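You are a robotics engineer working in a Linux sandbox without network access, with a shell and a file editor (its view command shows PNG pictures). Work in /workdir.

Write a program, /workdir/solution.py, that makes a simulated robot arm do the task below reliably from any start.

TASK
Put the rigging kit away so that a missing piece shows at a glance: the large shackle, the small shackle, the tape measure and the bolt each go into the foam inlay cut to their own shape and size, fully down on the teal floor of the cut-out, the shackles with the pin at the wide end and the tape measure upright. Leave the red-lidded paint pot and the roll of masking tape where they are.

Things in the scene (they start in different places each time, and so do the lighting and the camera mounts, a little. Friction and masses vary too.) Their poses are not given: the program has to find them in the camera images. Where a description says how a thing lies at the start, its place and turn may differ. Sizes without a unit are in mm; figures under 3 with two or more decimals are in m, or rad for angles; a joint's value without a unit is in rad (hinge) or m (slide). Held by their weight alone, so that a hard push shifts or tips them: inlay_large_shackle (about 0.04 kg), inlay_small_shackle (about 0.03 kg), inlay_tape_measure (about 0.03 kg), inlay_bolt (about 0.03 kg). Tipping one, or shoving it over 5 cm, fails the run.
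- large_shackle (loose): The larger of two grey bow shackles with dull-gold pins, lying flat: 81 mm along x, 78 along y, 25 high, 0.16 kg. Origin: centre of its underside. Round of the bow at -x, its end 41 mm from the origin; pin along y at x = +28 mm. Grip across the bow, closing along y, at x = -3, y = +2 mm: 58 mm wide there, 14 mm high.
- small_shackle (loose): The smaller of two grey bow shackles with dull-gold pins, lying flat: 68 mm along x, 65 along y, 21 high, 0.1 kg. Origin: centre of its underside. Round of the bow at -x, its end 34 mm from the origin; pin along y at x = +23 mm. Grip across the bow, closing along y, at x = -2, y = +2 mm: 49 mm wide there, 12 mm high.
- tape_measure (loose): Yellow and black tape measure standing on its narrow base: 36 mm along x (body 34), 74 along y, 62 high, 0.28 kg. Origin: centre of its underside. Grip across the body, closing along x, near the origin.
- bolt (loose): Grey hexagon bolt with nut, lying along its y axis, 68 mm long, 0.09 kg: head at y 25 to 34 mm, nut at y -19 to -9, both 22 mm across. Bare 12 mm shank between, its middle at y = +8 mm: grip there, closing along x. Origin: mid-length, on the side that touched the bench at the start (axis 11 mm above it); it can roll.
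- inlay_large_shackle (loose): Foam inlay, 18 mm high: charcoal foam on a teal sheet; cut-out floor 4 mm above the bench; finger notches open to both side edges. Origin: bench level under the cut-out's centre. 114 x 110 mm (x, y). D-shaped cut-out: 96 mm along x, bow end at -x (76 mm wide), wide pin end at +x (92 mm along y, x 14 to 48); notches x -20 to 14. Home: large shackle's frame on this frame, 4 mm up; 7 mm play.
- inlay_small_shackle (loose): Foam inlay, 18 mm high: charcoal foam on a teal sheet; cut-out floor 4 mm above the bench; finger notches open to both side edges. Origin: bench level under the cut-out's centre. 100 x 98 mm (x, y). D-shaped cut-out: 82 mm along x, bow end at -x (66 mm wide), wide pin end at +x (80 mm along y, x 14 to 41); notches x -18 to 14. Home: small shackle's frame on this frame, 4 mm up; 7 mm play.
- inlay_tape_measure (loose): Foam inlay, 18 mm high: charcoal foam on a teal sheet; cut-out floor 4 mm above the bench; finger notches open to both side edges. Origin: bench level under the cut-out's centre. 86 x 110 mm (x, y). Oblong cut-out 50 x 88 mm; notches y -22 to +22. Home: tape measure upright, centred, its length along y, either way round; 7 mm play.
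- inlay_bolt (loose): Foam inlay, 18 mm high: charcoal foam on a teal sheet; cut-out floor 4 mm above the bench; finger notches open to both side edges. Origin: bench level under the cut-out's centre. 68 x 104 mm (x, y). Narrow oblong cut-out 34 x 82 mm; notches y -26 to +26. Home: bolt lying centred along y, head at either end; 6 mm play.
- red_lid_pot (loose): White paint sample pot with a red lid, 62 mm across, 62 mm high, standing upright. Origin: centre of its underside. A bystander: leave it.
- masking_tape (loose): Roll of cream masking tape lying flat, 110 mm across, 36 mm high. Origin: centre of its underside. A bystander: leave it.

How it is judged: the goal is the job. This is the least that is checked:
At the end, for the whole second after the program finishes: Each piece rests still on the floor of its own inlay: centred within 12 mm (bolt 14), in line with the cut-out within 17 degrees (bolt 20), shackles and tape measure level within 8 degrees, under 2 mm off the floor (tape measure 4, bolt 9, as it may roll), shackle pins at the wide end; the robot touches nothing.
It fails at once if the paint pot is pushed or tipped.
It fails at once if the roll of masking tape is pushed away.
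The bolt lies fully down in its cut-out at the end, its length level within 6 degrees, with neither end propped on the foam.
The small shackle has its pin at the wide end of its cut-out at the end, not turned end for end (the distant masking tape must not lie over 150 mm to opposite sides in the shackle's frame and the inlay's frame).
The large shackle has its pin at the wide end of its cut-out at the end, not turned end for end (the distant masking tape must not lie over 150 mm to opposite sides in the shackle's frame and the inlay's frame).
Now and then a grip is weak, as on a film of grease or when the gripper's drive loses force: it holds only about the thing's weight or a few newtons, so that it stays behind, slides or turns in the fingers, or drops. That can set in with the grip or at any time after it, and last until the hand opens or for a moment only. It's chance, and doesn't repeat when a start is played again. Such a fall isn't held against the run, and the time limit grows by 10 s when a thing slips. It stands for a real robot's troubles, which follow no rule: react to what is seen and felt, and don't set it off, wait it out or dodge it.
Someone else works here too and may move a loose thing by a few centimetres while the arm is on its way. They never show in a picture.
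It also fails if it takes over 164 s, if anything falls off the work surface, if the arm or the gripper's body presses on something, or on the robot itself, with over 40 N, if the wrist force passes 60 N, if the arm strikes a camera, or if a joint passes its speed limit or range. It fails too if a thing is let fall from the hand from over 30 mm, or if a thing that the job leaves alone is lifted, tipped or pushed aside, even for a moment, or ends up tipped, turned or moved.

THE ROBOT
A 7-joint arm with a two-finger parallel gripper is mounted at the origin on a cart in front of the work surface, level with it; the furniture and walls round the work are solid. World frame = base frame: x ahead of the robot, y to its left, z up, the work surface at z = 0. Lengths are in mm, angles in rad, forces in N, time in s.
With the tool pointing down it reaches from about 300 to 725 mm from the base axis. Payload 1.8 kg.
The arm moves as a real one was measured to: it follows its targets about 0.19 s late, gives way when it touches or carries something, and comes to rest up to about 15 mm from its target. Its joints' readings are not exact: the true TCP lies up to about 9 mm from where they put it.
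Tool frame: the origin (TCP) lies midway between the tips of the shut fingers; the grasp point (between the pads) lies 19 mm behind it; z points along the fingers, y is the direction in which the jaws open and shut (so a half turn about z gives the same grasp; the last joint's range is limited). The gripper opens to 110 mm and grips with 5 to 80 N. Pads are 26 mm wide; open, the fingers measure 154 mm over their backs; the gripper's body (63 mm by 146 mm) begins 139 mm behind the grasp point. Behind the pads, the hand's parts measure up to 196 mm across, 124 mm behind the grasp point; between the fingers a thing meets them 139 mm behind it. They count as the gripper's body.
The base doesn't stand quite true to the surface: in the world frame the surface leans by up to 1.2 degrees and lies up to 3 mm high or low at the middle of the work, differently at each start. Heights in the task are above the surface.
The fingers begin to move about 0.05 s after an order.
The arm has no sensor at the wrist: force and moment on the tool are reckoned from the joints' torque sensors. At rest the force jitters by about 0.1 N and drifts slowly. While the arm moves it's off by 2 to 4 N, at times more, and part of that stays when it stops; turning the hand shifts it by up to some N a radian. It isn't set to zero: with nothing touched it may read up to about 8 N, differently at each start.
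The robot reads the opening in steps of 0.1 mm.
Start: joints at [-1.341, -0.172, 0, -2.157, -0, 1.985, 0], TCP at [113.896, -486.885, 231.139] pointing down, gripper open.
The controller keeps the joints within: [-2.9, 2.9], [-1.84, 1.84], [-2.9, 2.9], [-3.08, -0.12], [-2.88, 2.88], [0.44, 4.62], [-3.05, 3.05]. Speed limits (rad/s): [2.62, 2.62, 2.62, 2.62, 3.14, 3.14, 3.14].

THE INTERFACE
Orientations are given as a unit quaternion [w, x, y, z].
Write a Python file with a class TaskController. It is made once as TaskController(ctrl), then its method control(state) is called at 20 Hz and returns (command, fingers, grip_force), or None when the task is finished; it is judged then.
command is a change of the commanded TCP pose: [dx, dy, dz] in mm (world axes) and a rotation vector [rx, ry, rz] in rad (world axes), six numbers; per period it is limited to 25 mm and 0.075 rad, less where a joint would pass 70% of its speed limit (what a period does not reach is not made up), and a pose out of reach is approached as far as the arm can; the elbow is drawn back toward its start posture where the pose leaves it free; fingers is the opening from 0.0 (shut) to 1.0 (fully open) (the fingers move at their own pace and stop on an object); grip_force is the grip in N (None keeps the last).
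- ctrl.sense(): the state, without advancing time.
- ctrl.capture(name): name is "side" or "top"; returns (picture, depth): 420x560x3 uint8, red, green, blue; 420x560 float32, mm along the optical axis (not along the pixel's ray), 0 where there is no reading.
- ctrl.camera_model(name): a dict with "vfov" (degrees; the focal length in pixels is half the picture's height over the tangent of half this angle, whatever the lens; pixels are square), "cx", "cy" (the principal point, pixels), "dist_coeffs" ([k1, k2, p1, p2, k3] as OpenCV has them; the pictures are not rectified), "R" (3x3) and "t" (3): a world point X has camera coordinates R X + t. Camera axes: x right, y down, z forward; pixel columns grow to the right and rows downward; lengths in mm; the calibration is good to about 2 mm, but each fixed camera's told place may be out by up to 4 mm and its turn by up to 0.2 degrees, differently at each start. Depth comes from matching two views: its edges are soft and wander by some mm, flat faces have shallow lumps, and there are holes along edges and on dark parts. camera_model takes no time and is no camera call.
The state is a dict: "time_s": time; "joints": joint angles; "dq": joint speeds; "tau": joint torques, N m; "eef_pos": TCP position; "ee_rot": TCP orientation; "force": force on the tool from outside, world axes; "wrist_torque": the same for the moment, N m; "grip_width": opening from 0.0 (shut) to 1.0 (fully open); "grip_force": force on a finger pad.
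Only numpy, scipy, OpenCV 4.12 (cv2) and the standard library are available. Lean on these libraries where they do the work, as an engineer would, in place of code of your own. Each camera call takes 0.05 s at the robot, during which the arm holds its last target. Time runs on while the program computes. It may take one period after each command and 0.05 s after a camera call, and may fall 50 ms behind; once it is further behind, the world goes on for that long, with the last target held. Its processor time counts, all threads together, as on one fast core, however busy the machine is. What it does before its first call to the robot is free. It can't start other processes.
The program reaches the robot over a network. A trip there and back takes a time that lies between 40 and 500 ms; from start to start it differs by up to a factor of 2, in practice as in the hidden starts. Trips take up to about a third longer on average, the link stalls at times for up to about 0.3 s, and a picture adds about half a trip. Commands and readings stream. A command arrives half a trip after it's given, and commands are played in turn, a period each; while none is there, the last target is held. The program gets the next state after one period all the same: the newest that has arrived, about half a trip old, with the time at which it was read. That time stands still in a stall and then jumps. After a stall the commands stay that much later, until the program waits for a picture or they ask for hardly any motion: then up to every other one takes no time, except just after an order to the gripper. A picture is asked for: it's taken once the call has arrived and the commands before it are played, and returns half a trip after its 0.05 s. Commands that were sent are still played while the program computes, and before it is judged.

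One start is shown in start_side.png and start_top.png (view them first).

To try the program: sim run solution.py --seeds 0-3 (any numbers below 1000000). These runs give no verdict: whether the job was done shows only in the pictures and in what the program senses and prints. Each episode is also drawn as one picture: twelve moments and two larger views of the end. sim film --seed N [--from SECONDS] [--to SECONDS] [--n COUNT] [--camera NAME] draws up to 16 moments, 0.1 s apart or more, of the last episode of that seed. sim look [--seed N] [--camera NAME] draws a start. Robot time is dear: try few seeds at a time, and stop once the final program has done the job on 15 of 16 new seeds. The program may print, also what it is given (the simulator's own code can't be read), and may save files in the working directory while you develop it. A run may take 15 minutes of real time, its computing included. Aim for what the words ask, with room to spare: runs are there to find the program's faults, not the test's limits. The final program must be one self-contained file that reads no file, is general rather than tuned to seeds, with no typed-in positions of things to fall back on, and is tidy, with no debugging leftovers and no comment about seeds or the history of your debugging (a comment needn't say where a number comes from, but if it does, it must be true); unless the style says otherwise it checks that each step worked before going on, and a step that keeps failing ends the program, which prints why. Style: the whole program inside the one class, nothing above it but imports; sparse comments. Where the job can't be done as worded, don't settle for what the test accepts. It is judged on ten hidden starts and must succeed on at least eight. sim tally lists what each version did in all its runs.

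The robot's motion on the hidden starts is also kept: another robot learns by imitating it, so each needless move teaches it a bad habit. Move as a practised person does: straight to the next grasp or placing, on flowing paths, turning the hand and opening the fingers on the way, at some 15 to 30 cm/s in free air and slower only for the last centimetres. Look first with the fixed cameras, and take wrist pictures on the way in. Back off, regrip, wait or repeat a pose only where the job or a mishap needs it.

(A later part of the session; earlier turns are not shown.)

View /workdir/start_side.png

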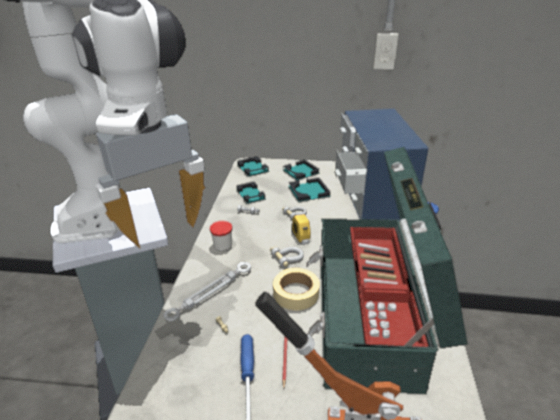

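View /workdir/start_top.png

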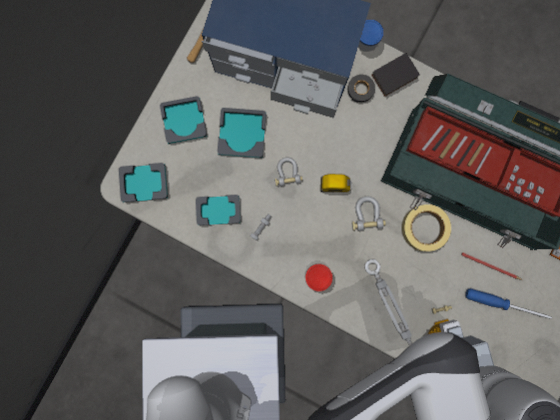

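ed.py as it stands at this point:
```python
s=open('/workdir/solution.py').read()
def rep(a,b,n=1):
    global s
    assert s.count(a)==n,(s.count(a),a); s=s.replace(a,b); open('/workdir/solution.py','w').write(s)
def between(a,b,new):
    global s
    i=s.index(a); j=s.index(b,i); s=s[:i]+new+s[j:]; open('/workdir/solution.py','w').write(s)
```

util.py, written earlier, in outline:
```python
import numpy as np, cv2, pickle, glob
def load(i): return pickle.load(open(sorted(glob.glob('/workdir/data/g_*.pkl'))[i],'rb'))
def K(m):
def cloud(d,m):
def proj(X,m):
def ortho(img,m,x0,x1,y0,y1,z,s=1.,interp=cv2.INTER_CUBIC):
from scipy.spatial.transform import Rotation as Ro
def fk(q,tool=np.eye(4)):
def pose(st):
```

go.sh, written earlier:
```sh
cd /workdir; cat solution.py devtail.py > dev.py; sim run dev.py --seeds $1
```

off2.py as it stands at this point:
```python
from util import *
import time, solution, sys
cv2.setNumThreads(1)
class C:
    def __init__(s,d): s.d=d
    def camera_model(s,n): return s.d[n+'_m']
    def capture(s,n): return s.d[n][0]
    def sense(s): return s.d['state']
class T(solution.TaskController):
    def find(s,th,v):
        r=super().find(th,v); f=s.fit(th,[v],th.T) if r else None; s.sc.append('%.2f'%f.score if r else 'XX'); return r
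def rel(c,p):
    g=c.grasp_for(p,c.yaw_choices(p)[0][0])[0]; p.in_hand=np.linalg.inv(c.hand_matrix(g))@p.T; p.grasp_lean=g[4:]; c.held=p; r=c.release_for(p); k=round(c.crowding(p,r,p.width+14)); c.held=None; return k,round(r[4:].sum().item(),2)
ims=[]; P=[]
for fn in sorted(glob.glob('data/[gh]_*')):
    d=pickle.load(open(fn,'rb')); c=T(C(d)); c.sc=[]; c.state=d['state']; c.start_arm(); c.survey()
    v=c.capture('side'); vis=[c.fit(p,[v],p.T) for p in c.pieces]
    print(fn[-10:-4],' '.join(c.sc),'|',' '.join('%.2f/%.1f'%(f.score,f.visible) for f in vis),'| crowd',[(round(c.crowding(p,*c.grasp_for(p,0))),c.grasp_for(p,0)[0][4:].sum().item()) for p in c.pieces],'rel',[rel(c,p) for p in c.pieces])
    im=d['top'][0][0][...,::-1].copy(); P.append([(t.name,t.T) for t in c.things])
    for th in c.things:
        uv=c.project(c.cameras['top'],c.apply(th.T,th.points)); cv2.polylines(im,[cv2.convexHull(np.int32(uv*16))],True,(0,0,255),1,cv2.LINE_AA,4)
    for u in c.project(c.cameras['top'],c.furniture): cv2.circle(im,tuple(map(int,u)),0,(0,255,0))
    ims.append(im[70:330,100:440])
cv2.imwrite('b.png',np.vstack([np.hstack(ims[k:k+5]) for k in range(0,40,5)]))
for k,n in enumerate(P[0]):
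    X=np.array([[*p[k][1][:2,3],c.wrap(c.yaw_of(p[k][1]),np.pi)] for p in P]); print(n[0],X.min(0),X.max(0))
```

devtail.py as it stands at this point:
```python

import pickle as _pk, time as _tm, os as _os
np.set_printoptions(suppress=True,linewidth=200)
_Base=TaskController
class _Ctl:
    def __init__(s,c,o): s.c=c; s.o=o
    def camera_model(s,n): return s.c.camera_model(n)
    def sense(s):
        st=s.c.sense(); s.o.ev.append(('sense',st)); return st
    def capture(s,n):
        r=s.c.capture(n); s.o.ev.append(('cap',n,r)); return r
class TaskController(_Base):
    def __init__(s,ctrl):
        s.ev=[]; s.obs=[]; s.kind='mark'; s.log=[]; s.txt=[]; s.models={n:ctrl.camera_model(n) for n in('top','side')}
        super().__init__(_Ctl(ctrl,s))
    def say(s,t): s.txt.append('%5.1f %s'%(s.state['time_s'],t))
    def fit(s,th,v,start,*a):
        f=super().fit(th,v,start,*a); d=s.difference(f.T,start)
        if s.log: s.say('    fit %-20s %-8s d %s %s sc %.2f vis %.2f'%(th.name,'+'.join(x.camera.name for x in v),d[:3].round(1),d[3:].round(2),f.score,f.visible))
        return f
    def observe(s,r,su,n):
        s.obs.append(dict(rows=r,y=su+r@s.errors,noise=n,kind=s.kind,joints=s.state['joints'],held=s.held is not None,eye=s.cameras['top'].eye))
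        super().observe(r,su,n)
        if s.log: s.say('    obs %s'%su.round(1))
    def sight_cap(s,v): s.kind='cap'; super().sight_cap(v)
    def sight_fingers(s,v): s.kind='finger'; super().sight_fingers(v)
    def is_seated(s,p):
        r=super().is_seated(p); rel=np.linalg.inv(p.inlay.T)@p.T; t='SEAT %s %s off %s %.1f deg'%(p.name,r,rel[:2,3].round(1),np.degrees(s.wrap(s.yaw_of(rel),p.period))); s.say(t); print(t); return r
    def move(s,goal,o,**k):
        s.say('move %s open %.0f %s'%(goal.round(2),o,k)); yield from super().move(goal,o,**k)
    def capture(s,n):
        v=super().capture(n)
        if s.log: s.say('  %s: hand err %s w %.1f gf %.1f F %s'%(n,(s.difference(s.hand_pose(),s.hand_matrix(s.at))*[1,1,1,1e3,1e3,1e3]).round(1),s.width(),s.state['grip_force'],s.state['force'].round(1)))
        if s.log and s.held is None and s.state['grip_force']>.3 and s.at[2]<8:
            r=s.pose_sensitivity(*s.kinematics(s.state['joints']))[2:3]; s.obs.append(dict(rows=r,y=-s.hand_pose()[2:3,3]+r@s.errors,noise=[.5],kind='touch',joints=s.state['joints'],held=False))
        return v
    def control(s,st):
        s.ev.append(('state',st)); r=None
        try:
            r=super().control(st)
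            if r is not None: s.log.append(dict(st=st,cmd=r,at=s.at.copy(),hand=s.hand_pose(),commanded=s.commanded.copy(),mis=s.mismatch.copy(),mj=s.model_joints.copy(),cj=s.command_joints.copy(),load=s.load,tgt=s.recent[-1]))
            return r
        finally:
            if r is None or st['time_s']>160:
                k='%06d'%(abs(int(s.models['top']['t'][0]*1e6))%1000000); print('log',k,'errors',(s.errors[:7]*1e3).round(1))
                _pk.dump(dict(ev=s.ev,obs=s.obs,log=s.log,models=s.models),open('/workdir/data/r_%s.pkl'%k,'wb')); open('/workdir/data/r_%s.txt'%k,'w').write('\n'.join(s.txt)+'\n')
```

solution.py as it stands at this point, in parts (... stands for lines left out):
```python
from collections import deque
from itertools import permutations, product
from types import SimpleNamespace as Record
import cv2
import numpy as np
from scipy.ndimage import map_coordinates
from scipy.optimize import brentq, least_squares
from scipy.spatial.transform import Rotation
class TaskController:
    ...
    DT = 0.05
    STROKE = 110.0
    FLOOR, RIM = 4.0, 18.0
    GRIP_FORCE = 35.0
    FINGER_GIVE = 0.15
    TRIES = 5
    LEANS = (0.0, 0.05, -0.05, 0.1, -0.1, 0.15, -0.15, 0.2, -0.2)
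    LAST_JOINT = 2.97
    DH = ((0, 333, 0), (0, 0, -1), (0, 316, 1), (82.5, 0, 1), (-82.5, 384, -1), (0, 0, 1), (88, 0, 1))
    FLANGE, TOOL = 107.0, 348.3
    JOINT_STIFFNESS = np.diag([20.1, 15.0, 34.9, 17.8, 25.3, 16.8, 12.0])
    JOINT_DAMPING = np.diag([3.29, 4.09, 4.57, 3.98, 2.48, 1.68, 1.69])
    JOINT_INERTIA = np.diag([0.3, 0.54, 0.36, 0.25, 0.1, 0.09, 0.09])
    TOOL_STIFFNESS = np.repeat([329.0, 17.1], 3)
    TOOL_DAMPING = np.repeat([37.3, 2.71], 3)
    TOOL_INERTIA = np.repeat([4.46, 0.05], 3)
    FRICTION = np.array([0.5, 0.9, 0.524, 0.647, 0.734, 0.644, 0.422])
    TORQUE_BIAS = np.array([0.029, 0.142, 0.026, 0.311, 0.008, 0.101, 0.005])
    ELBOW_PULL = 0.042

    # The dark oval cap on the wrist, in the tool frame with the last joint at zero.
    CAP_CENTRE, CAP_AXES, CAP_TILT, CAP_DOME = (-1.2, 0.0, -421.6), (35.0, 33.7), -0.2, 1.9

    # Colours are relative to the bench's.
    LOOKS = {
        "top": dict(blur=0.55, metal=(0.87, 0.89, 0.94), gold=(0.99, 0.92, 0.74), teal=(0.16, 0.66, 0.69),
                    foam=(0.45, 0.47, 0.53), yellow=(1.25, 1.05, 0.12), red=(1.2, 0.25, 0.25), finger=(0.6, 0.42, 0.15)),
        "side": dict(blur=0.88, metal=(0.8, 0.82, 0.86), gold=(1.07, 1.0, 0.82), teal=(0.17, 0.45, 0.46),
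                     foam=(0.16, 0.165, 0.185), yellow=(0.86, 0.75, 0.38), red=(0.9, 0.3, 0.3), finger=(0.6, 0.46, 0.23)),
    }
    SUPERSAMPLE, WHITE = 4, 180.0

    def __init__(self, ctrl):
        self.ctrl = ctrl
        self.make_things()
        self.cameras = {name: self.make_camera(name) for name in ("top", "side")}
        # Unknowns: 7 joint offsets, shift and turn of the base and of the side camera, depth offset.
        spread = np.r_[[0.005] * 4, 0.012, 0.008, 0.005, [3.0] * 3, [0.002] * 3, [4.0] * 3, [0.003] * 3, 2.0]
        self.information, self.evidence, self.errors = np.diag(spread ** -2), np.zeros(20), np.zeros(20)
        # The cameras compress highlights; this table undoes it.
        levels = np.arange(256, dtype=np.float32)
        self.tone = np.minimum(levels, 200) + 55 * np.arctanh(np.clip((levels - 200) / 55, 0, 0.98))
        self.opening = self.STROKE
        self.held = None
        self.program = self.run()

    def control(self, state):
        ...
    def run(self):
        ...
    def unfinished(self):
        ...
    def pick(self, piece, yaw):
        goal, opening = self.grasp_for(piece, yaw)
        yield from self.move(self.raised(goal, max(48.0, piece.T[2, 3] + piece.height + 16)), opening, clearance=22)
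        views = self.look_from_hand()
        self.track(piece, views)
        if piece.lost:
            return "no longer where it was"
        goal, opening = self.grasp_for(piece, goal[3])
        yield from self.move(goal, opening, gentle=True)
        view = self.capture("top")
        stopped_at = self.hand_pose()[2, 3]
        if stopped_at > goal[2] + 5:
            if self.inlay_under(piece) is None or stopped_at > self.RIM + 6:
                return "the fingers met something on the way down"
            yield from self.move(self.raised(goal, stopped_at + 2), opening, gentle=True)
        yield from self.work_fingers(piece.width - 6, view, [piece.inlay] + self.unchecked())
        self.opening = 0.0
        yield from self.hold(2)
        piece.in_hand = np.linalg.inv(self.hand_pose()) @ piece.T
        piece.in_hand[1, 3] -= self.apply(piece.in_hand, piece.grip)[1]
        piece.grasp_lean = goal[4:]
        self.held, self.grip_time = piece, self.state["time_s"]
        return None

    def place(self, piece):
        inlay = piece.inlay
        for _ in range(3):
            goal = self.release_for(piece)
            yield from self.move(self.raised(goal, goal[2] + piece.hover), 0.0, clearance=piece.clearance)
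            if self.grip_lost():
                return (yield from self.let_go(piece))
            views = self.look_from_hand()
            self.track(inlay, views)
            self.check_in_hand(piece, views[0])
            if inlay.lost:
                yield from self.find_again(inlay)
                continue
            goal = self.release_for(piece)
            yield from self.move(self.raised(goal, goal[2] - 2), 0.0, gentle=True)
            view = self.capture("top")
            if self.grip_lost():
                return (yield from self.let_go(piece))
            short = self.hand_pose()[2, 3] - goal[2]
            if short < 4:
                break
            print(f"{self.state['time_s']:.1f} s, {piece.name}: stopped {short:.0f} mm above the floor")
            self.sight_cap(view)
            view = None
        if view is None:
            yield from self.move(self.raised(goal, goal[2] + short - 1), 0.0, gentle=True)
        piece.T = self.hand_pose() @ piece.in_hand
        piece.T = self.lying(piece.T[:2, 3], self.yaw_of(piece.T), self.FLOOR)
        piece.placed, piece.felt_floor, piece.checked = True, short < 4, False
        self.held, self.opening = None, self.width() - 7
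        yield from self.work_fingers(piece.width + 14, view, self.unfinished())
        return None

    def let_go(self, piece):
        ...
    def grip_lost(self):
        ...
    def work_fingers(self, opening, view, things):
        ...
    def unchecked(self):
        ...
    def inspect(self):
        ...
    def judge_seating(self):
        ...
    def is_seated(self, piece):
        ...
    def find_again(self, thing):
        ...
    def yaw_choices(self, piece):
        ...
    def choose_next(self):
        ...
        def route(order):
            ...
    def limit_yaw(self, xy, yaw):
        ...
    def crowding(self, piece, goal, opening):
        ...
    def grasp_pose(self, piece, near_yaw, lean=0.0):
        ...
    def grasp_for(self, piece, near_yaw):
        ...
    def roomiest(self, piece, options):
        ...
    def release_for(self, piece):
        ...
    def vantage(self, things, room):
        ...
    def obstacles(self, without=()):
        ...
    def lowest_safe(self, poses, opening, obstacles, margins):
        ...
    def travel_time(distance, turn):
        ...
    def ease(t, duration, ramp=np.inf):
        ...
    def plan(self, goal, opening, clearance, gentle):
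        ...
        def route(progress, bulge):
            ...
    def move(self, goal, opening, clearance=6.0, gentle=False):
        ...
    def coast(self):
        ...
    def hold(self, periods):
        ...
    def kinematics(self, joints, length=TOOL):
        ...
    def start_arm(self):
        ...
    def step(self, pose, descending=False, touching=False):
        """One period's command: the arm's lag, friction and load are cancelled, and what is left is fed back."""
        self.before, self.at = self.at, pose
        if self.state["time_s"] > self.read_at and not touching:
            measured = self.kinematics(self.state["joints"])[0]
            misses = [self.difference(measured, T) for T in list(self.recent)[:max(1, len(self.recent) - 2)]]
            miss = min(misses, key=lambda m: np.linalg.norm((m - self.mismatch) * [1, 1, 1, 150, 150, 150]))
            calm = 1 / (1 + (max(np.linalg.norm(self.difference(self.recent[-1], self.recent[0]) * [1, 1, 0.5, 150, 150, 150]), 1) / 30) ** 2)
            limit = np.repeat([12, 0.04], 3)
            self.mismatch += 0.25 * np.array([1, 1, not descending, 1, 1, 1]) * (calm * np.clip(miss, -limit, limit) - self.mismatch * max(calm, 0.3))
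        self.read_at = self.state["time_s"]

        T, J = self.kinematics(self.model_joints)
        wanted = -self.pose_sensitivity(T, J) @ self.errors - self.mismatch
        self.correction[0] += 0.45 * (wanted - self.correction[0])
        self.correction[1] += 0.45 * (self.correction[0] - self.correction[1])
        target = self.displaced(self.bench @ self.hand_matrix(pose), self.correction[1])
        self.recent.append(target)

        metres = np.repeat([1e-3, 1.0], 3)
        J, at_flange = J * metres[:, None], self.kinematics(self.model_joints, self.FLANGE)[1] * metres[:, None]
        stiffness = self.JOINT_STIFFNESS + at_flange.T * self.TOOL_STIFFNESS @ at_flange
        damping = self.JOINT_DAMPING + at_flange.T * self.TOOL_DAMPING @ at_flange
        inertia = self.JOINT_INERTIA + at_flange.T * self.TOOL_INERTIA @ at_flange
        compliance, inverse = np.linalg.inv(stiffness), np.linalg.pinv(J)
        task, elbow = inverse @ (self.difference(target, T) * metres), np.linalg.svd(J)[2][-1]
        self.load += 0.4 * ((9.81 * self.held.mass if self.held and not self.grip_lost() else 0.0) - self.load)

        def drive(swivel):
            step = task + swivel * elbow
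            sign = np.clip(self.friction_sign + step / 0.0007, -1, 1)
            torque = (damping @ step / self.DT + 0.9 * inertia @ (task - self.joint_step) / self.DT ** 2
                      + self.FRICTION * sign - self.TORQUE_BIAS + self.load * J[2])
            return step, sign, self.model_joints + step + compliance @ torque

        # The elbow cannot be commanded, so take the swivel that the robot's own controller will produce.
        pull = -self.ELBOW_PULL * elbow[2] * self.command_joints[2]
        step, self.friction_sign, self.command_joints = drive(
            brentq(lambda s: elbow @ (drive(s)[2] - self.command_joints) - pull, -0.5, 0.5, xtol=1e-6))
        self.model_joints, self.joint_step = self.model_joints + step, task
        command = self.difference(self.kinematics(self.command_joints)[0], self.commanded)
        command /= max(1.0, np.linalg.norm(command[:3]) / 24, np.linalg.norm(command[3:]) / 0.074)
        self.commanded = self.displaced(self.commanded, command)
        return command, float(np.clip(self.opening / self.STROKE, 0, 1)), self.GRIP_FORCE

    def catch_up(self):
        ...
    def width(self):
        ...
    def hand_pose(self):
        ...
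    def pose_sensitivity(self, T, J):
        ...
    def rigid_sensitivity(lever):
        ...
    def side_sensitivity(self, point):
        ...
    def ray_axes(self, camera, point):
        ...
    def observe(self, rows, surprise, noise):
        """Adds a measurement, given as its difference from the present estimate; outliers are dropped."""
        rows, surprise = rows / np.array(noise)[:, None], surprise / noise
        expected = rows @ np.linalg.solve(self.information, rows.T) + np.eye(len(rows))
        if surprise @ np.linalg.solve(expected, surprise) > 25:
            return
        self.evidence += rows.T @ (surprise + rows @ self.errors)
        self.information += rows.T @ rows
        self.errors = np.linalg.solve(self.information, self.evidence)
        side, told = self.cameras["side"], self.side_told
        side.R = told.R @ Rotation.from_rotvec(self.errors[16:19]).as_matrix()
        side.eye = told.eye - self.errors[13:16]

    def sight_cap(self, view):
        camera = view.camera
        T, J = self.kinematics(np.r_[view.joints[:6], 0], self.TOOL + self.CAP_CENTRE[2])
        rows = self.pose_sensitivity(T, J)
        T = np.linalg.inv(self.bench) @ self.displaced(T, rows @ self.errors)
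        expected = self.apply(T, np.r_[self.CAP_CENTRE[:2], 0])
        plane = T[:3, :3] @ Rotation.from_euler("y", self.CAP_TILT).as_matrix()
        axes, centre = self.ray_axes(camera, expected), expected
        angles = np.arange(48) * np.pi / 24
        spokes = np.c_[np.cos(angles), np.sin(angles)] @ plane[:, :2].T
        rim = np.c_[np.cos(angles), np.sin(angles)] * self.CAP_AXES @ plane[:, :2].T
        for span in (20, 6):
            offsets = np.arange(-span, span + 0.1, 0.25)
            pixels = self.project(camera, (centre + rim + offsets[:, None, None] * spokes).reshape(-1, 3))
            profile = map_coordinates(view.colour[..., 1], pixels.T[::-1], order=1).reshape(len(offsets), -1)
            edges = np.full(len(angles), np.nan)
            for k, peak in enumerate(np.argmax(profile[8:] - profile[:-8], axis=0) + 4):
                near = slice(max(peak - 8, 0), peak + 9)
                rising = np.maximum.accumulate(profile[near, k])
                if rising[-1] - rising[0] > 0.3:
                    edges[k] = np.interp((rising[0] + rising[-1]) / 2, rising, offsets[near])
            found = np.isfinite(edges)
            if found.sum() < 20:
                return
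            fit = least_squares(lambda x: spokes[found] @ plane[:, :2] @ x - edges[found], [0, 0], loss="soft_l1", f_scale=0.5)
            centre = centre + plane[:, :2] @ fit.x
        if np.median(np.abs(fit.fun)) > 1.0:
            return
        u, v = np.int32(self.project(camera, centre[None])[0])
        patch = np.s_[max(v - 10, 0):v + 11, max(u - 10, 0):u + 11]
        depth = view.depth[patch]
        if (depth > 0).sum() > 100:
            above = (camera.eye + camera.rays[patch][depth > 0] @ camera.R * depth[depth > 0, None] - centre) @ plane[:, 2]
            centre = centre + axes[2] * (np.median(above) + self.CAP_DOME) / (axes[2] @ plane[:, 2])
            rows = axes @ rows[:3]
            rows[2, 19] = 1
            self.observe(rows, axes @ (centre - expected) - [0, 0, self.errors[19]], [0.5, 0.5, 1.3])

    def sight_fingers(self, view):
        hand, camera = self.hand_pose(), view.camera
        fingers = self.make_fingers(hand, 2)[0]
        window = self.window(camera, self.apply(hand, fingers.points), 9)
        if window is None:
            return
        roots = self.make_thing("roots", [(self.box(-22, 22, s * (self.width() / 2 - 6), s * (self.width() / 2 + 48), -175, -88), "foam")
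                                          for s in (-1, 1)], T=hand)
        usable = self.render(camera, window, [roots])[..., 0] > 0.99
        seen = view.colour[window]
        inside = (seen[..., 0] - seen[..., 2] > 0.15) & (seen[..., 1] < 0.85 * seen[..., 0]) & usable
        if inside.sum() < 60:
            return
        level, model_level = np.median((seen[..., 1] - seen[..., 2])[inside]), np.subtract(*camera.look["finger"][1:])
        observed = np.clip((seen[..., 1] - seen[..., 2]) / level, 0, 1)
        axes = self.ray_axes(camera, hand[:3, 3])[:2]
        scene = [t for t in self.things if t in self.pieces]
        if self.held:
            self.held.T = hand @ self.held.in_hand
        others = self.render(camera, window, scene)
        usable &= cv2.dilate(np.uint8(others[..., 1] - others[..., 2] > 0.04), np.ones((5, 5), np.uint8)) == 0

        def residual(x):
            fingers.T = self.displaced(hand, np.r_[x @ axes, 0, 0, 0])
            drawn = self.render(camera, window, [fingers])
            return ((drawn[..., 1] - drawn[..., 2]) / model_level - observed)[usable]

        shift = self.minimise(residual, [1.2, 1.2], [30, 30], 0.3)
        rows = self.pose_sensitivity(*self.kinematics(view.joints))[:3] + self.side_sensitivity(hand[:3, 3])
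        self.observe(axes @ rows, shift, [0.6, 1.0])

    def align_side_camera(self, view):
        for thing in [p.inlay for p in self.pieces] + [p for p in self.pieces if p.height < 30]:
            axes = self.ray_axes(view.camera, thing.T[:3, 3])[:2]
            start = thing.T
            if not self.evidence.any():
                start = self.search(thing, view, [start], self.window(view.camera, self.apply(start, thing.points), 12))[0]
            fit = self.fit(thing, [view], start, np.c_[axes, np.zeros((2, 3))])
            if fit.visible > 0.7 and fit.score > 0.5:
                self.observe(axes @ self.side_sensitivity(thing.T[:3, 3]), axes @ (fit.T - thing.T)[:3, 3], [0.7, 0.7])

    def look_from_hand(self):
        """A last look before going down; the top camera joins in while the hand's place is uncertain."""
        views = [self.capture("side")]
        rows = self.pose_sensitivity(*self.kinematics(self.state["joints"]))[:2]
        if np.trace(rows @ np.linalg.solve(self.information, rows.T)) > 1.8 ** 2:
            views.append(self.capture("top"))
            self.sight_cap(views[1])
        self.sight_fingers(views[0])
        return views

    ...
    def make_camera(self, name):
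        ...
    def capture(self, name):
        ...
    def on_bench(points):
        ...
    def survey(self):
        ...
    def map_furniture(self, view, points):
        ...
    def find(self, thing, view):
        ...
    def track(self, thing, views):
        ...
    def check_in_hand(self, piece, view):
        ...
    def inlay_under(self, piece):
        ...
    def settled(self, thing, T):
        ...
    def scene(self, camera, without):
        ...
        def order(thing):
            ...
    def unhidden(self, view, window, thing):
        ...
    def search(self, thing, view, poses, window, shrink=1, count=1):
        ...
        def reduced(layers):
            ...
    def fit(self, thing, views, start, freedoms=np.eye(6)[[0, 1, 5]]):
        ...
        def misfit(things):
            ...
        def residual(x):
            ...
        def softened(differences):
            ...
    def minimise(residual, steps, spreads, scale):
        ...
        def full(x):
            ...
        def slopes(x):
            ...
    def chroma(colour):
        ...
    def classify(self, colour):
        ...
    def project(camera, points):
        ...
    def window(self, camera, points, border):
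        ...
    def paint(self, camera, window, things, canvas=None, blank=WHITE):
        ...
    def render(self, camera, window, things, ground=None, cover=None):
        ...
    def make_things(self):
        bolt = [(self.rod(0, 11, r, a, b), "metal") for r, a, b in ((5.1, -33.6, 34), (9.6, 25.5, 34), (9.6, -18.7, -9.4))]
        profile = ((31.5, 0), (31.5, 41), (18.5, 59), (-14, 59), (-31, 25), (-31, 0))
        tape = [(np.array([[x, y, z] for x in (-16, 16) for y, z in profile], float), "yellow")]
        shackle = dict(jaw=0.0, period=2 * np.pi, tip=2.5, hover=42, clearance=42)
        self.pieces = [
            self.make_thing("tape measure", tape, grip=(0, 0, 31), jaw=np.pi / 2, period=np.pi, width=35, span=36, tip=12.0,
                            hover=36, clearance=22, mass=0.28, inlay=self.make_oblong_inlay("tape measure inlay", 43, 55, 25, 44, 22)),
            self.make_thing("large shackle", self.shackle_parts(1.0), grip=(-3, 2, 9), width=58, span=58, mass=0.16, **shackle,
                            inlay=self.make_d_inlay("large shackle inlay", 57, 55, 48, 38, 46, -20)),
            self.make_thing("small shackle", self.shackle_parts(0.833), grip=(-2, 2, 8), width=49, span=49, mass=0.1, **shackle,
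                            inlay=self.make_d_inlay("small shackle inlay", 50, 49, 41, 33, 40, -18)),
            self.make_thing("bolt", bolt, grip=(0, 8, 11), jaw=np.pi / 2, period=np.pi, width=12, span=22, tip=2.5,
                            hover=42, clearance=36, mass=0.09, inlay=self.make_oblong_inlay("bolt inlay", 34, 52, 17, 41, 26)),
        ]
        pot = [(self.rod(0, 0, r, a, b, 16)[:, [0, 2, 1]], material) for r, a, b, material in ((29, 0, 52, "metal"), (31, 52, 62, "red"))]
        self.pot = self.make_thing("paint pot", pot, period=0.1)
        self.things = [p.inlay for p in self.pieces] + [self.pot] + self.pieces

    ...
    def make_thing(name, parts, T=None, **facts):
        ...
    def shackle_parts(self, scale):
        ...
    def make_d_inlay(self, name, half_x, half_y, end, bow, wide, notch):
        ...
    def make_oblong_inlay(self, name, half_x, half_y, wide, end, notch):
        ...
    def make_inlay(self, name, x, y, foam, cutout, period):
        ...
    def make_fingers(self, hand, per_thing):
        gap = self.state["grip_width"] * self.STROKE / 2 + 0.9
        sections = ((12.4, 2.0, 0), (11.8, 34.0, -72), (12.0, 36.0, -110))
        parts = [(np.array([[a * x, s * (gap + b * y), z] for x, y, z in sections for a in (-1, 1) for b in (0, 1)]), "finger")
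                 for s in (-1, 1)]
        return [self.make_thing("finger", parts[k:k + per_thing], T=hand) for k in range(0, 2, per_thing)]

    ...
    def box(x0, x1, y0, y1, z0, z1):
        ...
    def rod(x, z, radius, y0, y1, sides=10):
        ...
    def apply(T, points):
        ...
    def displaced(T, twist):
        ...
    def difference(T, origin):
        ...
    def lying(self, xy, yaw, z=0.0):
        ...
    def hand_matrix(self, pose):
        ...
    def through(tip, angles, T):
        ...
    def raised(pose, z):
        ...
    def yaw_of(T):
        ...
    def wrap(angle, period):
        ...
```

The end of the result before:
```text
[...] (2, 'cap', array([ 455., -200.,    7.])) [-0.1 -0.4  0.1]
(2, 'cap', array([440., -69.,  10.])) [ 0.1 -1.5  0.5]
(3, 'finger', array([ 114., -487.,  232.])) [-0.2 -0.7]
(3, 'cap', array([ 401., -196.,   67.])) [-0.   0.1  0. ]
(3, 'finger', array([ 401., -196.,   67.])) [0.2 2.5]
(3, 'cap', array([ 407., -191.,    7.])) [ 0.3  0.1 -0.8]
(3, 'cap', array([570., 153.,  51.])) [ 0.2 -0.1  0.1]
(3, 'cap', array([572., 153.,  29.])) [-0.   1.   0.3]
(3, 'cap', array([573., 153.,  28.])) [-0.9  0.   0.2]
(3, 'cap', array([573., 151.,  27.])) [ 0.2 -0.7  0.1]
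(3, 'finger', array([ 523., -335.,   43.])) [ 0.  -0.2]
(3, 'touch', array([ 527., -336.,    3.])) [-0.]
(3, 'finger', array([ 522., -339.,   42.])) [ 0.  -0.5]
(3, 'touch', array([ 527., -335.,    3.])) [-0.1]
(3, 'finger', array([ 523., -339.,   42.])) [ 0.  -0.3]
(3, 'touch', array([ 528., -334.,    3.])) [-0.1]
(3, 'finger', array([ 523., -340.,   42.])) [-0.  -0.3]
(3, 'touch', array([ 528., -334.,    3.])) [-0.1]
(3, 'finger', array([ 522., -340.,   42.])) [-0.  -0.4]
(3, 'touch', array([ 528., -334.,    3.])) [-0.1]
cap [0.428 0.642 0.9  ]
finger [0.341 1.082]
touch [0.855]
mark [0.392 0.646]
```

```bash
cd /workdir; python3 - <<'E'
from ed import *
rep("(-1.2, 0.0, -421.6), (35.0, 33.7), -0.2, 1.9","(-0.5, 1.6, -420.2), (35.0, 33.7), -0.2, 7.1")
rep("    ELBOW_PULL","    JOINT_OFFSETS = np.array([-2.9, 10.5, 3.2, -1.1, 16.9, -3.7, 0.0]) / 1000\n    ELBOW_PULL")
between("        spread = np.r_[","        # The cameras compress","""        spread = np.r_[[0.0045] * 7, [2.8] * 3, [0.002] * 3, [3.5] * 3, [0.0025] * 3, 2.0]
        self.information, self.errors = np.diag(spread ** -2), np.r_[self.JOINT_OFFSETS, np.zeros(13)]
""")
rep("""        self.evidence += rows.T @ (surprise + rows @ self.errors)
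        self.information += rows.T @ rows
        self.errors = np.linalg.solve(self.information, self.evidence)
""","""        self.information += rows.T @ rows
        self.errors = self.errors + np.linalg.solve(self.information, rows.T @ surprise)
""")
rep("if not self.evidence.any():","if not self.errors[13:19].any():")
rep("((12.4, 2.0, 0), (11.8, 34.0, -72), (12.0, 36.0, -110))","((12.4, 2.0, -3.3), (11.8, 34.0, -75), (12.0, 36.0, -113))")
rep("        self.sight_fingers(views[0])\n","        if self.held is None:\n            self.sight_fingers(views[0])\n")
rep("""        scene = [t for t in self.things if t in self.pieces]
        if self.held:
            self.held.T = hand @ self.held.in_hand
        others = self.render(camera, window, scene)
""","""        others = self.render(camera, window, self.pieces)
""")
rep("shift, [0.6, 1.0])","shift, [0.5, 1.3])")
rep("[0.5, 0.5, 1.3])","[0.6, 0.7, 1.1])")
rep("""            torque = (damping @ step / self.DT + 0.9 * inertia @ (task - self.joint_step) / self.DT ** 2
""","""            change = task - self.joint_step
            torque = (damping @ (step - change / 2) / self.DT + inertia @ change / self.DT ** 2
""")
rep("self.model_joints + step + compliance @ torque","self.model_joints + step - task + compliance @ torque")
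rep("self.raised(goal, goal[2] - 2), 0.0, gentle","self.raised(goal, goal[2] - 0.5), 0.0, gentle")
E
cat > tp.py <<'E'
from util import *
import solution
from off2h import *
data=[]
for fn in sorted(glob.glob('data/[gh]_*'))[:32]:
    d=pickle.load(open(fn,'rb')); c=solution.TaskController(C(d)); c.state=d['state']; c.start_arm(); c.survey(); th=c.pieces[0]
    T=th.T if th.T[0,0]>0 else th.T@c.lying((0,0),np.pi); item=[T]
    for n in('top','side'):
        v=c.capture(n); w=c.window(v.camera,c.apply(T,th.points),5); b,f=c.scene(v.camera,th); item.append((v.camera,w,c.paint(v.camera,w,b),c.paint(v.camera,w,f,blank=0),c.unhidden(v,w,th),c.chroma(v.colour[w]),v.colour))
    data.append(item)
def parts(g):
    w,y0,z0,y1,z1,y2,h,y3,y4,z4,y5,z5,y6,bw,by,bz,hy,hz,lr,lz=g[:20]
    P=[(np.array([[x,y,z] for x in(-w,w) for y,z in((y0,0),(y0,z0),(y1,z1),(y2,h),(y3,h),(y4,z4),(y5,z5),(y6,0))]),'yellow')]
    return P+[(c.box(-bw,bw,y0-.5,by,0,bz),'foam'),(c.box(-10,10,hy,y6+.5,0,hz),'metal')]
g0=np.array([16,32,40,28,52,18,60,-12,-22,50,-32,22,-30,17,36,20,-36,10,15,30.]+[0]*6); g=g0.copy(); h=np.r_[[.8]*20,[.04]*6]; sd=np.r_[1.5,3,8,4,5,6,1,6,5,5,3,8,3,1,.3,10,.3,3,1,1,[.15]*6]; g0[14],g0[16]=36.5,-36.5
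base={n:np.array(c.LOOKS[n]['yellow']) for n in('top','side')}
def f(th,g,it,p):
    th.T=c.displaced(it[0],np.r_[p[:2],0,0,0,p[2]]); R=[]
    for k,(cam,w,gr,cv,us,seen,_) in enumerate(it[1:]):
        cam.look=dict(cam.look,yellow=np.minimum(base[cam.name]*np.exp(g[20+3*k:23+3*k]),1.41)); R.append((c.chroma(c.render(cam,w,[th],gr,cv))-seen)[us].ravel())
    return np.concatenate(R)
mk=lambda g:c.make_thing('t',parts(g))
ps=np.zeros((len(data),3)); hp=np.array([.8,.8,.025])
for rep in range(8):
    H=np.diag(1/sd**2)*30; b=(g0-g)/sd**2*30; keep=[]; t0=mk(g); ts=[(mk(g+d),g+d,mk(g-d),g-d) for d in np.diag(h)]
    for it,p in zip(data,ps):
        r=f(t0,g,it,p); w=1/(1+(r/.5)**2)/.25
        Jx=np.array([f(a,ga,it,p)-f(bb,gb,it,p) for a,ga,bb,gb in ts]).T/(2*h); Jp=np.array([f(t0,g,it,p+d)-f(t0,g,it,p-d) for d in np.diag(hp)]).T/(2*hp)
        A=np.linalg.inv(Jp.T@(Jp*w[:,None])); B=Jp.T@(Jx*w[:,None]); gg=-Jp.T@(w*r); H+=Jx.T@(Jx*w[:,None])-B.T@A@B; b+=-Jx.T@(w*r)-B.T@A@gg; keep.append((A,B,gg))
    dx=np.linalg.solve(H,b); g+=dx
    for p,(A,B,gg) in zip(ps,keep): p+=A@(gg-B@dx)
print(g[:18].round(1).tolist(),base['top']*np.exp(g[20:23]),base['side']*np.exp(g[23:])); print(ps.mean(0),ps.std(0))
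ims=[]
for z in (5,30):
    x,y=np.meshgrid(np.arange(-30,30,.2),np.arange(-50,50,.2),indexing='ij'); A=[]
    for it,p in zip(data,ps):
        T=c.displaced(it[0],np.r_[p[:2],0,0,0,p[2]]); uv=np.float32(c.project(it[1][0],c.apply(T,np.c_[x.ravel(),y.ravel(),0*x.ravel()+z]))).reshape(*x.shape,2); A.append(cv2.remap(it[1][6],uv[...,0],uv[...,1],cv2.INTER_CUBIC))
    for S in (A,[a for a,it in zip(A,data) if c.apply(np.linalg.inv(it[0]),it[1][0].eye)[1]>30],[a for a,it in zip(A,data) if c.apply(np.linalg.inv(it[0]),it[1][0].eye)[1]<-10]):
        im=np.uint8(np.clip(np.median(S,0)[...,::-1]*170,0,255)).copy()
        for k in(-37,37): cv2.line(im,(int((k+50)*5),0),(int((k+50)*5),300),(255,0,0))
        for k in(-17,17): cv2.line(im,(0,int((k+30)*5)),(500,int((k+30)*5)),(255,0,0))
        ims.append(im)
cv2.imwrite('a.png',np.vstack([np.hstack(ims[:3]),np.hstack(ims[3:])]))
E
cat > off2h.py <<'E'
import cv2
cv2.setNumThreads(1)
class C:
    def __init__(s,d): s.d=d
    def camera_model(s,n): return s.d[n+'_m']
    def capture(s,n): return s.d[n][0]
    def sense(s): return s.d['state']
E
cat > simarm.py <<'E'
from util import *
import solution
from off2h import *
d=pickle.load(open(sorted(glob.glob('data/g_*'))[1],'rb')); c=solution.TaskController(C(d)); c.state=d['state']; c.start_arm(); c.survey()
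q=c.state['joints'].copy(); v=np.zeros(7); qc=q.copy(); Tc=c.commanded.copy(); hist=[q.copy()]*6; t=0; m=np.repeat([1e-3,1],3); log=[]
def play(cmd):
    global q,v,qc,Tc,t
    Tc=c.displaced(Tc,cmd); old=qc.copy()
    for it in range(3):
        T,J=c.kinematics(qc); J=J*m[:,None]; Ji=np.linalg.pinv(J); qc=qc+Ji@(c.difference(Tc,T)*m)
        if it==0 and cmd.any(): qc-=(np.eye(7)-Ji@J)[:,2]*.041*qc[2]
    F=c.kinematics(q,107)[1]*m[:,None]; K=c.JOINT_STIFFNESS+F.T*c.TOOL_STIFFNESS@F; D=c.JOINT_DAMPING+F.T*c.TOOL_DAMPING@F; M=c.JOINT_INERTIA+F.T*c.TOOL_INERTIA@F; dt=.0125; H=M/dt+D+K*dt
    for k in range(4):
        r=K@(old+(qc-old)*(k+1)/4-q)+M@v/dt+c.TORQUE_BIAS
        for it in range(6):
            for j in range(7):
                u=r[j]-H[j]@v+H[j,j]*v[j]; v[j]=(u-np.clip(u,-c.FRICTION[j],c.FRICTION[j]))/H[j,j]
        q=q+v*dt
    t+=.05; hist.append(q.copy()); c.state=dict(c.state,joints=hist[-6],time_s=t); log.append((t,c.difference(c.kinematics(q)[0],c.recent[-2])[:3],cmd[:3]))
for g,ge in (([450,-230,48,-2.5],0),([450,-230,5,-2.5],1),([660,-70,48,.3],0),([660,-70,25,.3],1),([420,-360,48,-1.2],0),([420,-360,3,-1.2],1),([520,110,48,-1.5],0),([520,110,25,-1.5],1)):
    for cmd in c.move(np.r_[g,0,0.],60,clearance=22,gentle=bool(ge)): play(cmd[0])
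    for k in range(3): play(np.zeros(6))
    c.state['joints']=q.copy(); print((c.hand_pose()[:3,3]-g[:3]).round(1),c.mismatch[:3].round(1),round(t,1))
    for k in range(5): play(np.zeros(6))
    c.state['joints']=q.copy(); c.catch_up()
tt=np.array([l[0] for l in log]); plot([('err',[(tt,[l[1][k] for l in log]) for k in range(3)]),('cmd',[(tt,[l[2][k] for l in log]) for k in range(3)])],'b.png',H=350)
E
export OMP_NUM_THREADS=1; python3 tp.py & python3 simarm.py; wait
```

View /workdir/a.png

View /workdir/b.png

```text
[ 0.   0.  -0.2] [-0.  0.  0.] 2.5
[-0.4  0.3 -0.2] [-0.  -0.1  0. ] 4.1
[-0.2 -0.  -0.1] [-0.1  0.  -0. ] 7.4
[-0.   0.  -0.3] [-0.  -0.2 -0. ] 8.7
[-0.6  0.  -0.1] [ 0.1  0.  -0. ] 11.3
[-0.2  0.2 -0.1] [ 0.  0. -0.] 12.9
[0.  0.2 0.1] [-0.  -0.1  0. ] 15.8
[-0.3 -0.   0.1] [ 0.1 -0.   0. ] 17.1
[15.9, 33.3, 37.9, 30.3, 50.7, 21.6, 60.2, -11.6, -18.2, 47.6, -30.4, 16.3, -26.5, 16.7, 36.4, 21.3, -36.5, 7.7] [1.375 1.169 0.12 ] [0.725 0.629 0.343]
[ 0.624 -2.114  0.002] [0.865 0.803 0.016]
```

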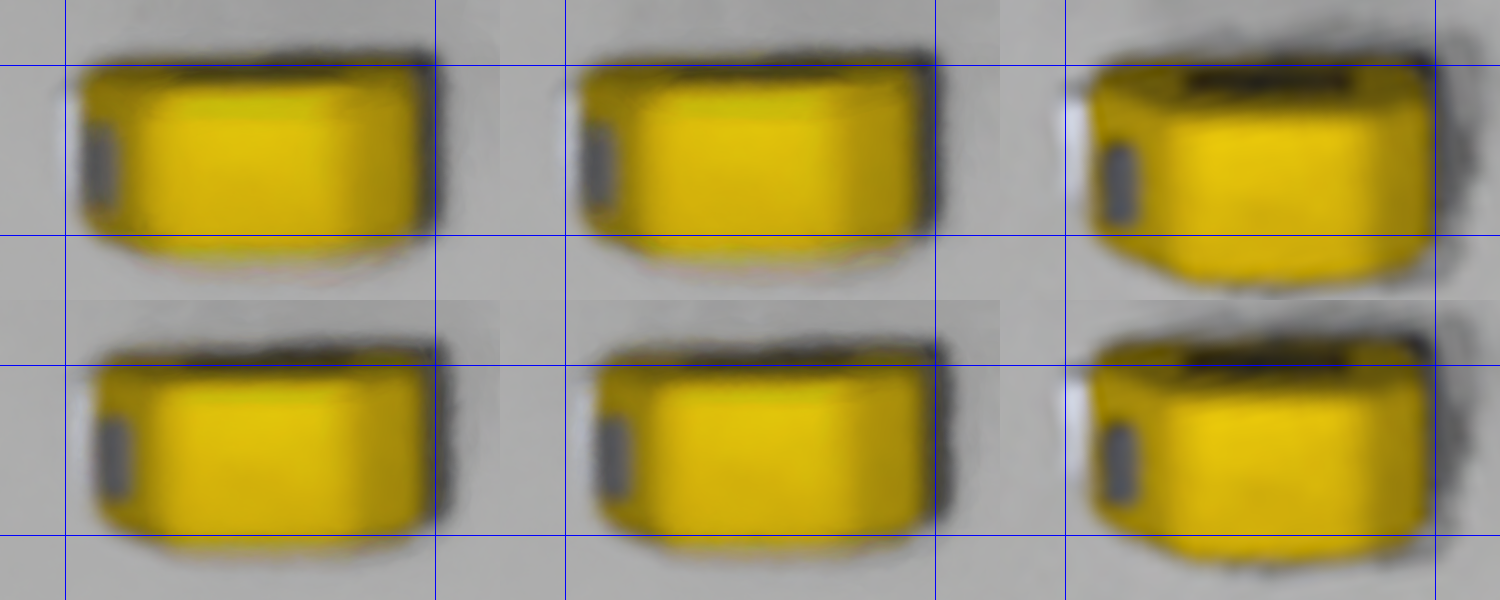

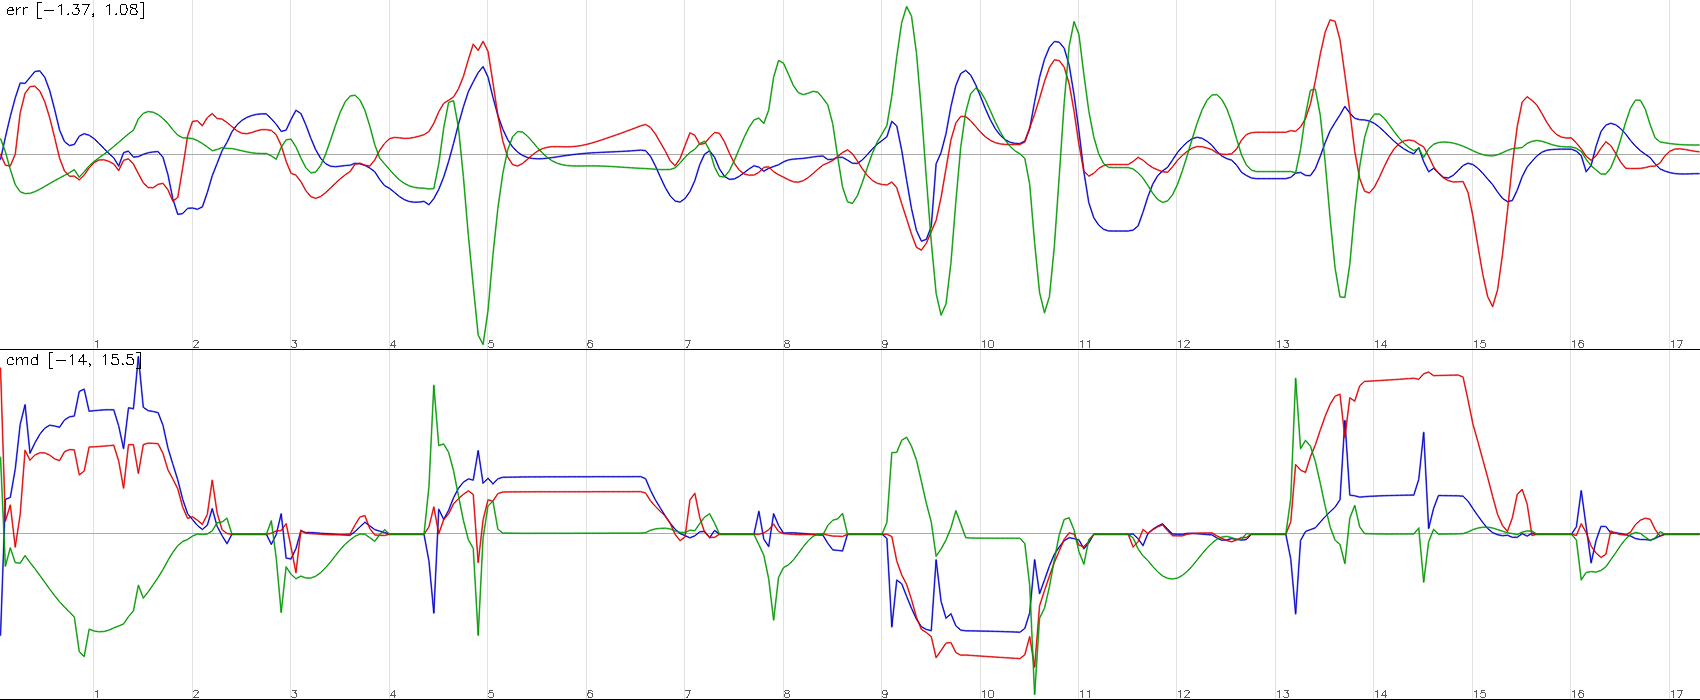

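```bash
cd /workdir; python3 - <<'E'
from ed import *
between("        profile = ((31.5","        shackle = dict","""        profile = ((33.3, 0), (33.3, 38), (30.3, 50.7), (21.6, 60.2), (-11.6, 60.2), (-18.2, 47.6), (-30.4, 16.3), (-26.5, 0))
        tape = [(np.array([[x, y, z] for x in (-16, 16) for y, z in profile]), "yellow"),
                (self.box(-16.7, 16.7, 33, 36.5, 0, 21), "foam"), (self.box(-10, 10, -36.5, -26, 0, 8), "metal")]
""")
rep("yellow=(1.25, 1.05, 0.12)","yellow=(1.37, 1.17, 0.12)"); rep("yellow=(0.86, 0.75, 0.38)","yellow=(0.73, 0.63, 0.34)")
rep("moved > 6","moved > 9")
rep("""        stopped_at = self.hand_pose()[2, 3]
""","""        stopped_at = self.hand_pose()[2, 3]
        if self.state["grip_force"] > 0.3 and stopped_at < 7 and self.inlay_under(piece) is None:
            touch_height = 10 * np.abs(goal[4:]).max()
            self.observe(self.pose_sensitivity(*self.kinematics(view.joints))[2:3], np.array([touch_height - stopped_at]), [1.0])
""")
s=open('devtail.py').read()
s=s.replace("""        return f
""","""        if s.log and v[0].camera.name=='side':
            w=s.window(v[0].camera,s.apply(start,th.points),14)
            if w is not None:
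                tr=Record(**vars(th)); tr.T=f.T; a,b=s.scene(v[0].camera,tr); s.pics.append((len(s.txt),th.name,v[0].colour[w].copy(),s.render(v[0].camera,w,a+[tr]+b)))
        return f
""").replace("s.ev=[];","s.ev=[]; s.pics=[];").replace("dict(ev=s.ev,","dict(ev=s.ev,pics=s.pics,")
s=s.replace("""            r=s.pose_sensitivity(*s.kin""","""            s.kind='touch'
        if 0:
            r=s.pose_sensitivity(*s.kin""")
s=s.replace("""; s.say(t); print(t); return r""","""; s.say(t)
        if not(r and p.checked): print(t)
        return r""")
s=s.replace("    def is_seated","""    def track(s,th,v):
        T=th.T; fresh=th.placed and not th.checked and th.felt_floor; super().track(th,v)
        if fresh and th.seen and th.name!='bolt':
            hand,rows,x=s.released[th.name]; a=hand[:3,1]; s.obs.append(dict(rows=a[None]@rows,y=np.array([a@(th.T-T)[:3,3]+a@rows@x]),noise=[.8],kind='placed',joints=s.state['joints'],held=False)); s.say('placed err %.1f'%(a@(th.T-T)[:3,3]))
    def work_fingers(s,o,v,th):
        for p in s.pieces:
            if p.placed and p.name not in s.released: s.released[p.name]=(s.hand_pose(),s.pose_sensitivity(*s.kinematics(s.state['joints']))[:3],s.errors.copy())
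            if not p.placed: s.released.pop(p.name,0)
        yield from super().work_fingers(o,v,th)
    def is_seated""").replace("s.ev=[];","s.ev=[]; s.released={};")
open('devtail.py','w').write(s)
E
cat > vp.py <<'E'
from util import *
import sys
T=[]
for k in sys.argv[2:]:
  for n,name,a,b in pickle.load(open('data/r_%s.pkl'%k,'rb'))['pics']:
    if sys.argv[1]=='all' or (sys.argv[1] in name and 'inlay' not in name):
        im=cv2.resize(np.uint8(np.clip(np.vstack([a,b])[...,::-1]**.7*200,0,255)),(210,380),interpolation=cv2.INTER_CUBIC); cv2.putText(im,'%s %d'%(k,n),(3,12),0,.4,(0,0,255)); T.append(im)
T=T[:32]; T+=[T[0]*0]*(-len(T)%8); cv2.imwrite('a.png',np.vstack([np.hstack(T[i:i+8]) for i in range(0,len(T),8)]))
E
bash go.sh 2-9
```

```text
seed 2: ran (52.19 s, 1.68 s of it while the program computed)
  peaks (forces smoothed over 0.04 s; joint_speed as a share of its limit): {'wrist_N': 4.53, 'joint_speed': 0.41}; upsets: ['large_shackle was moved 19 mm at 3.4 s']
  printed:
    in hand tape measure -1.7 -0.03 0.93 0.79
    SEAT tape measure True off [5.  0.5] 0.3 deg
    in hand bolt -1.1 -0.21 0.8 0.61
    SEAT bolt True off [7.  0.2] 3.2 deg
    26.6 s, large shackle: slipped out of the fingers
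    SEAT large shackle False off [-169.  -464.2] 176.1 deg
    28.3 s, large shackle: not seated
    in hand large shackle 1.0 -0.06 0.7 0.53
    SEAT large shackle True off [ 1.  -0.3] -1.0 deg
    in hand small shackle 0.4 -0.05 0.73 0.54
    SEAT small shackle True off [-0.4 -0.4] 0.6 deg
    All four pieces are seated in their inlays.
    log 888399 errors [-0.9 12.9 -0.3  6.1 16.9 -8.5  0. ]
seed 3: ran (47.31 s, 0.82 s of it while the program computed)
  peaks (forces smoothed over 0.04 s; joint_speed as a share of its limit): {'wrist_N': 9.62, 'joint_speed': 0.43}; upsets: ['large_shackle was moved 25 mm at 2.0 s']
  printed:
    in hand bolt 6.9 -0.04 0.61 0.54
    SEAT bolt True off [ 0.5 -2. ] 0.5 deg
    in hand small shackle 4.6 0.03 0.69 0.52
    in hand tape measure 1.2 -0.03 0.9 0.73
    SEAT tape measure True off [4.9 0.1] 0.6 deg
    34.6 s, large shackle: slipped out of the fingers
    SEAT large shackle False off [-123.6  -27.8] -84.9 deg
    35.9 s, large shackle: not seated
    SEAT small shackle True off [ 6.7 -3. ] -3.2 deg
    in hand large shackle 4.7 0.12 0.7 0.56
    SEAT large shackle True off [-1.3 -0.9] -0.1 deg
    All four pieces are seated in their inlays.
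    log 350844 errors [-1.6  7.2  1.3 -3.  18.2 -7.2 -0. ]
seed 4: ran (50.76 s, 0.82 s of it while the program computed)
  peaks (forces smoothed over 0.04 s; joint_speed as a share of its limit): {'wrist_N': 8.41, 'joint_speed': 0.59}
  printed:
    in hand tape measure -0.2 -0.07 0.84 0.74
    11.2 s, tape measure: stopped 5 mm above the floor
    in hand tape measure 3.9 -0.04 0.83 0.74
    14.1 s, tape measure: stopped 4 mm above the floor
    in hand tape measure 4.2 -0.07 0.82 0.74
    17.0 s, tape measure: stopped 5 mm above the floor
    SEAT tape measure True off [ 2.4 -2.2] 0.5 deg
    in hand large shackle 6.9 -0.02 0.77 0.61
    SEAT large shackle True off [ 0.9 -2.4] 0.0 deg
    in hand bolt -1.6 0.21 0.73 0.59
    SEAT bolt True off [-0.1 -2.6] 0.4 deg
    in hand small shackle -1.1 -0.09 0.68 0.54
    SEAT small shackle True off [ 0.9 -2.6] -2.0 deg
    All four pieces are seated in their inlays.
    log 219887 errors [-6.5  7.2  4.5 -4.2 21.5 -1.8 -0. ]
seed 5: ran (42.63 s, 1.07 s of it while the program computed)
  peaks (forces smoothed over 0.04 s; joint_speed as a share of its limit): {'wrist_N': 7.91, 'joint_speed': 0.39}
  printed:
    in hand bolt 1.8 -0.1 0.71 0.56
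    SEAT bolt True off [ 2.9 -0.4] -0.2 deg
    in hand tape measure 1.9 -0.33 0.9 0.83
    SEAT tape measure True off [3.5 2. ] 0.1 deg
    in hand large shackle 3.4 0.03 0.75 0.58
    SEAT large shackle True off [ 2.3 -2.5] -1.1 deg
    in hand small shackle 2.1 0.02 0.65 0.52
    SEAT small shackle True off [ 2.2 -0.4] -1.2 deg
    All four pieces are seated in their inlays.
    log 556183 errors [-2.5 12.5  1.  -2.  19.1 -2.6  0. ]
seed 6: ran (44.82 s, 0.89 s of it while the program computed)
  peaks (forces smoothed over 0.04 s; joint_speed as a share of its limit): {'wrist_N': 9.24, 'joint_speed': 0.5}
  printed:
    in hand tape measure 0.5 -0.15 0.87 0.76
    SEAT tape measure True off [ 2.  -0.1] 0.2 deg
    in hand bolt 1.3 -0.04 0.67 0.53
    SEAT bolt True off [-2.5  0.6] -0.7 deg
    in hand large shackle 3.2 0.01 0.77 0.53
    in hand small shackle 2.1 0.07 0.57 0.56
    SEAT large shackle True off [ 4.9 -1.3] -1.0 deg
    SEAT small shackle True off [3.4 1.5] -0.8 deg
    All four pieces are seated in their inlays.
    log 788804 errors [-1.1 11.8  2.   2.2 15.6 -6.4 -0. ]
seed 7: ran (41.49 s, 0.72 s of it while the program computed)
  peaks (forces smoothed over 0.04 s; joint_speed as a share of its limit): {'wrist_N': 7.36, 'joint_speed': 0.6}
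  printed:
    in hand small shackle 2.8 0.06 0.64 0.54
    SEAT small shackle True off [ 4.8 -0. ] 0.4 deg
    in hand bolt -1.1 0.04 0.64 0.57
    in hand large shackle 0.1 -0.03 0.81 0.58
    SEAT bolt True off [5.4 4.1] 4.0 deg
    in hand tape measure 2.0 0.03 0.88 0.81
    SEAT tape measure True off [2.6 0. ] 0.7 deg
    SEAT large shackle True off [ 2.7 -0.3] -0.6 deg
    All four pieces are seated in their inlays.
    log 002885 errors [-1.6  7.2  2.7  0.9 14.5 -7.6  0. ]
seed 8: ran (51.94 s, 1.04 s of it while the program computed)
  peaks (forces smoothed over 0.04 s; joint_speed as a share of its limit): {'wrist_N': 5.39, 'joint_speed': 0.64}; upsets: ['large_shackle was moved 16 mm at 3.1 s']
  printed:
    in hand large shackle 4.4 0.07 0.73 0.55
    SEAT large shackle True off [ 1.4 -0.9] -1.8 deg
    18.4 s, small shackle: slipped out of the fingers
    SEAT small shackle False off [ -22.1 -459.1] 123.6 deg
    20.2 s, small shackle: not seated
    in hand small shackle 0.2 -0.26 0.65 0.58
    SEAT small shackle True off [ 1.6 -0.4] 0.2 deg
    in hand tape measure 1.9 0.03 0.82 0.75
    SEAT tape measure True off [ 4.9 -2.6] 1.1 deg
    in hand bolt -7.3 -0.62 0.79 0.55
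    SEAT bolt True off [1.3 2. ] -0.3 deg
    All four pieces are seated in their inlays.
    log 646587 errors [-1.9  9.6 -0.7  2.9 14.5 -8.1  0. ]
seed 9: ran (41.08 s, 0.82 s of it while the program computed)
  peaks (forces smoothed over 0.04 s; joint_speed as a share of its limit): {'wrist_N': 6.94, 'joint_speed': 0.39}; upsets: ['large_shackle was moved 22 mm at 4.9 s']
  printed:
    in hand tape measure -1.6 -0.37 0.88 0.84
    SEAT tape measure True off [3.5 1.2] 0.8 deg
    in hand large shackle -2.1 -0.08 0.78 0.54
    SEAT large shackle True off [ 4.2 -0.6] -0.0 deg
    in hand bolt -0.0 -0.05 0.72 0.56
    SEAT bolt True off [-3.9 -0.7] -1.1 deg
    in hand small shackle -0.3 -0.01 0.77 0.51
    SEAT small shackle True off [2.6 1. ] -0.9 deg
    All four pieces are seated in their inlays.
    log 965673 errors [-0.5 10.8 -2.   0.7 13.4 -7.6  0. ]
seed 2 drawn, picture: /workdir/pics/film_57_2.png
seed 3 drawn, picture: /workdir/pics/film_57_3.png
seed 4 drawn, picture: /workdir/pics/film_57_4.png
seed 5 drawn, picture: /workdir/pics/film_57_5.png
seed 6 drawn, picture: /workdir/pics/film_57_6.png
seed 7 drawn, picture: /workdir/pics/film_57_7.png
seed 8 drawn, picture: /workdir/pics/film_57_8.png
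seed 9 drawn, picture: /workdir/pics/film_57_9.png
8 run
```

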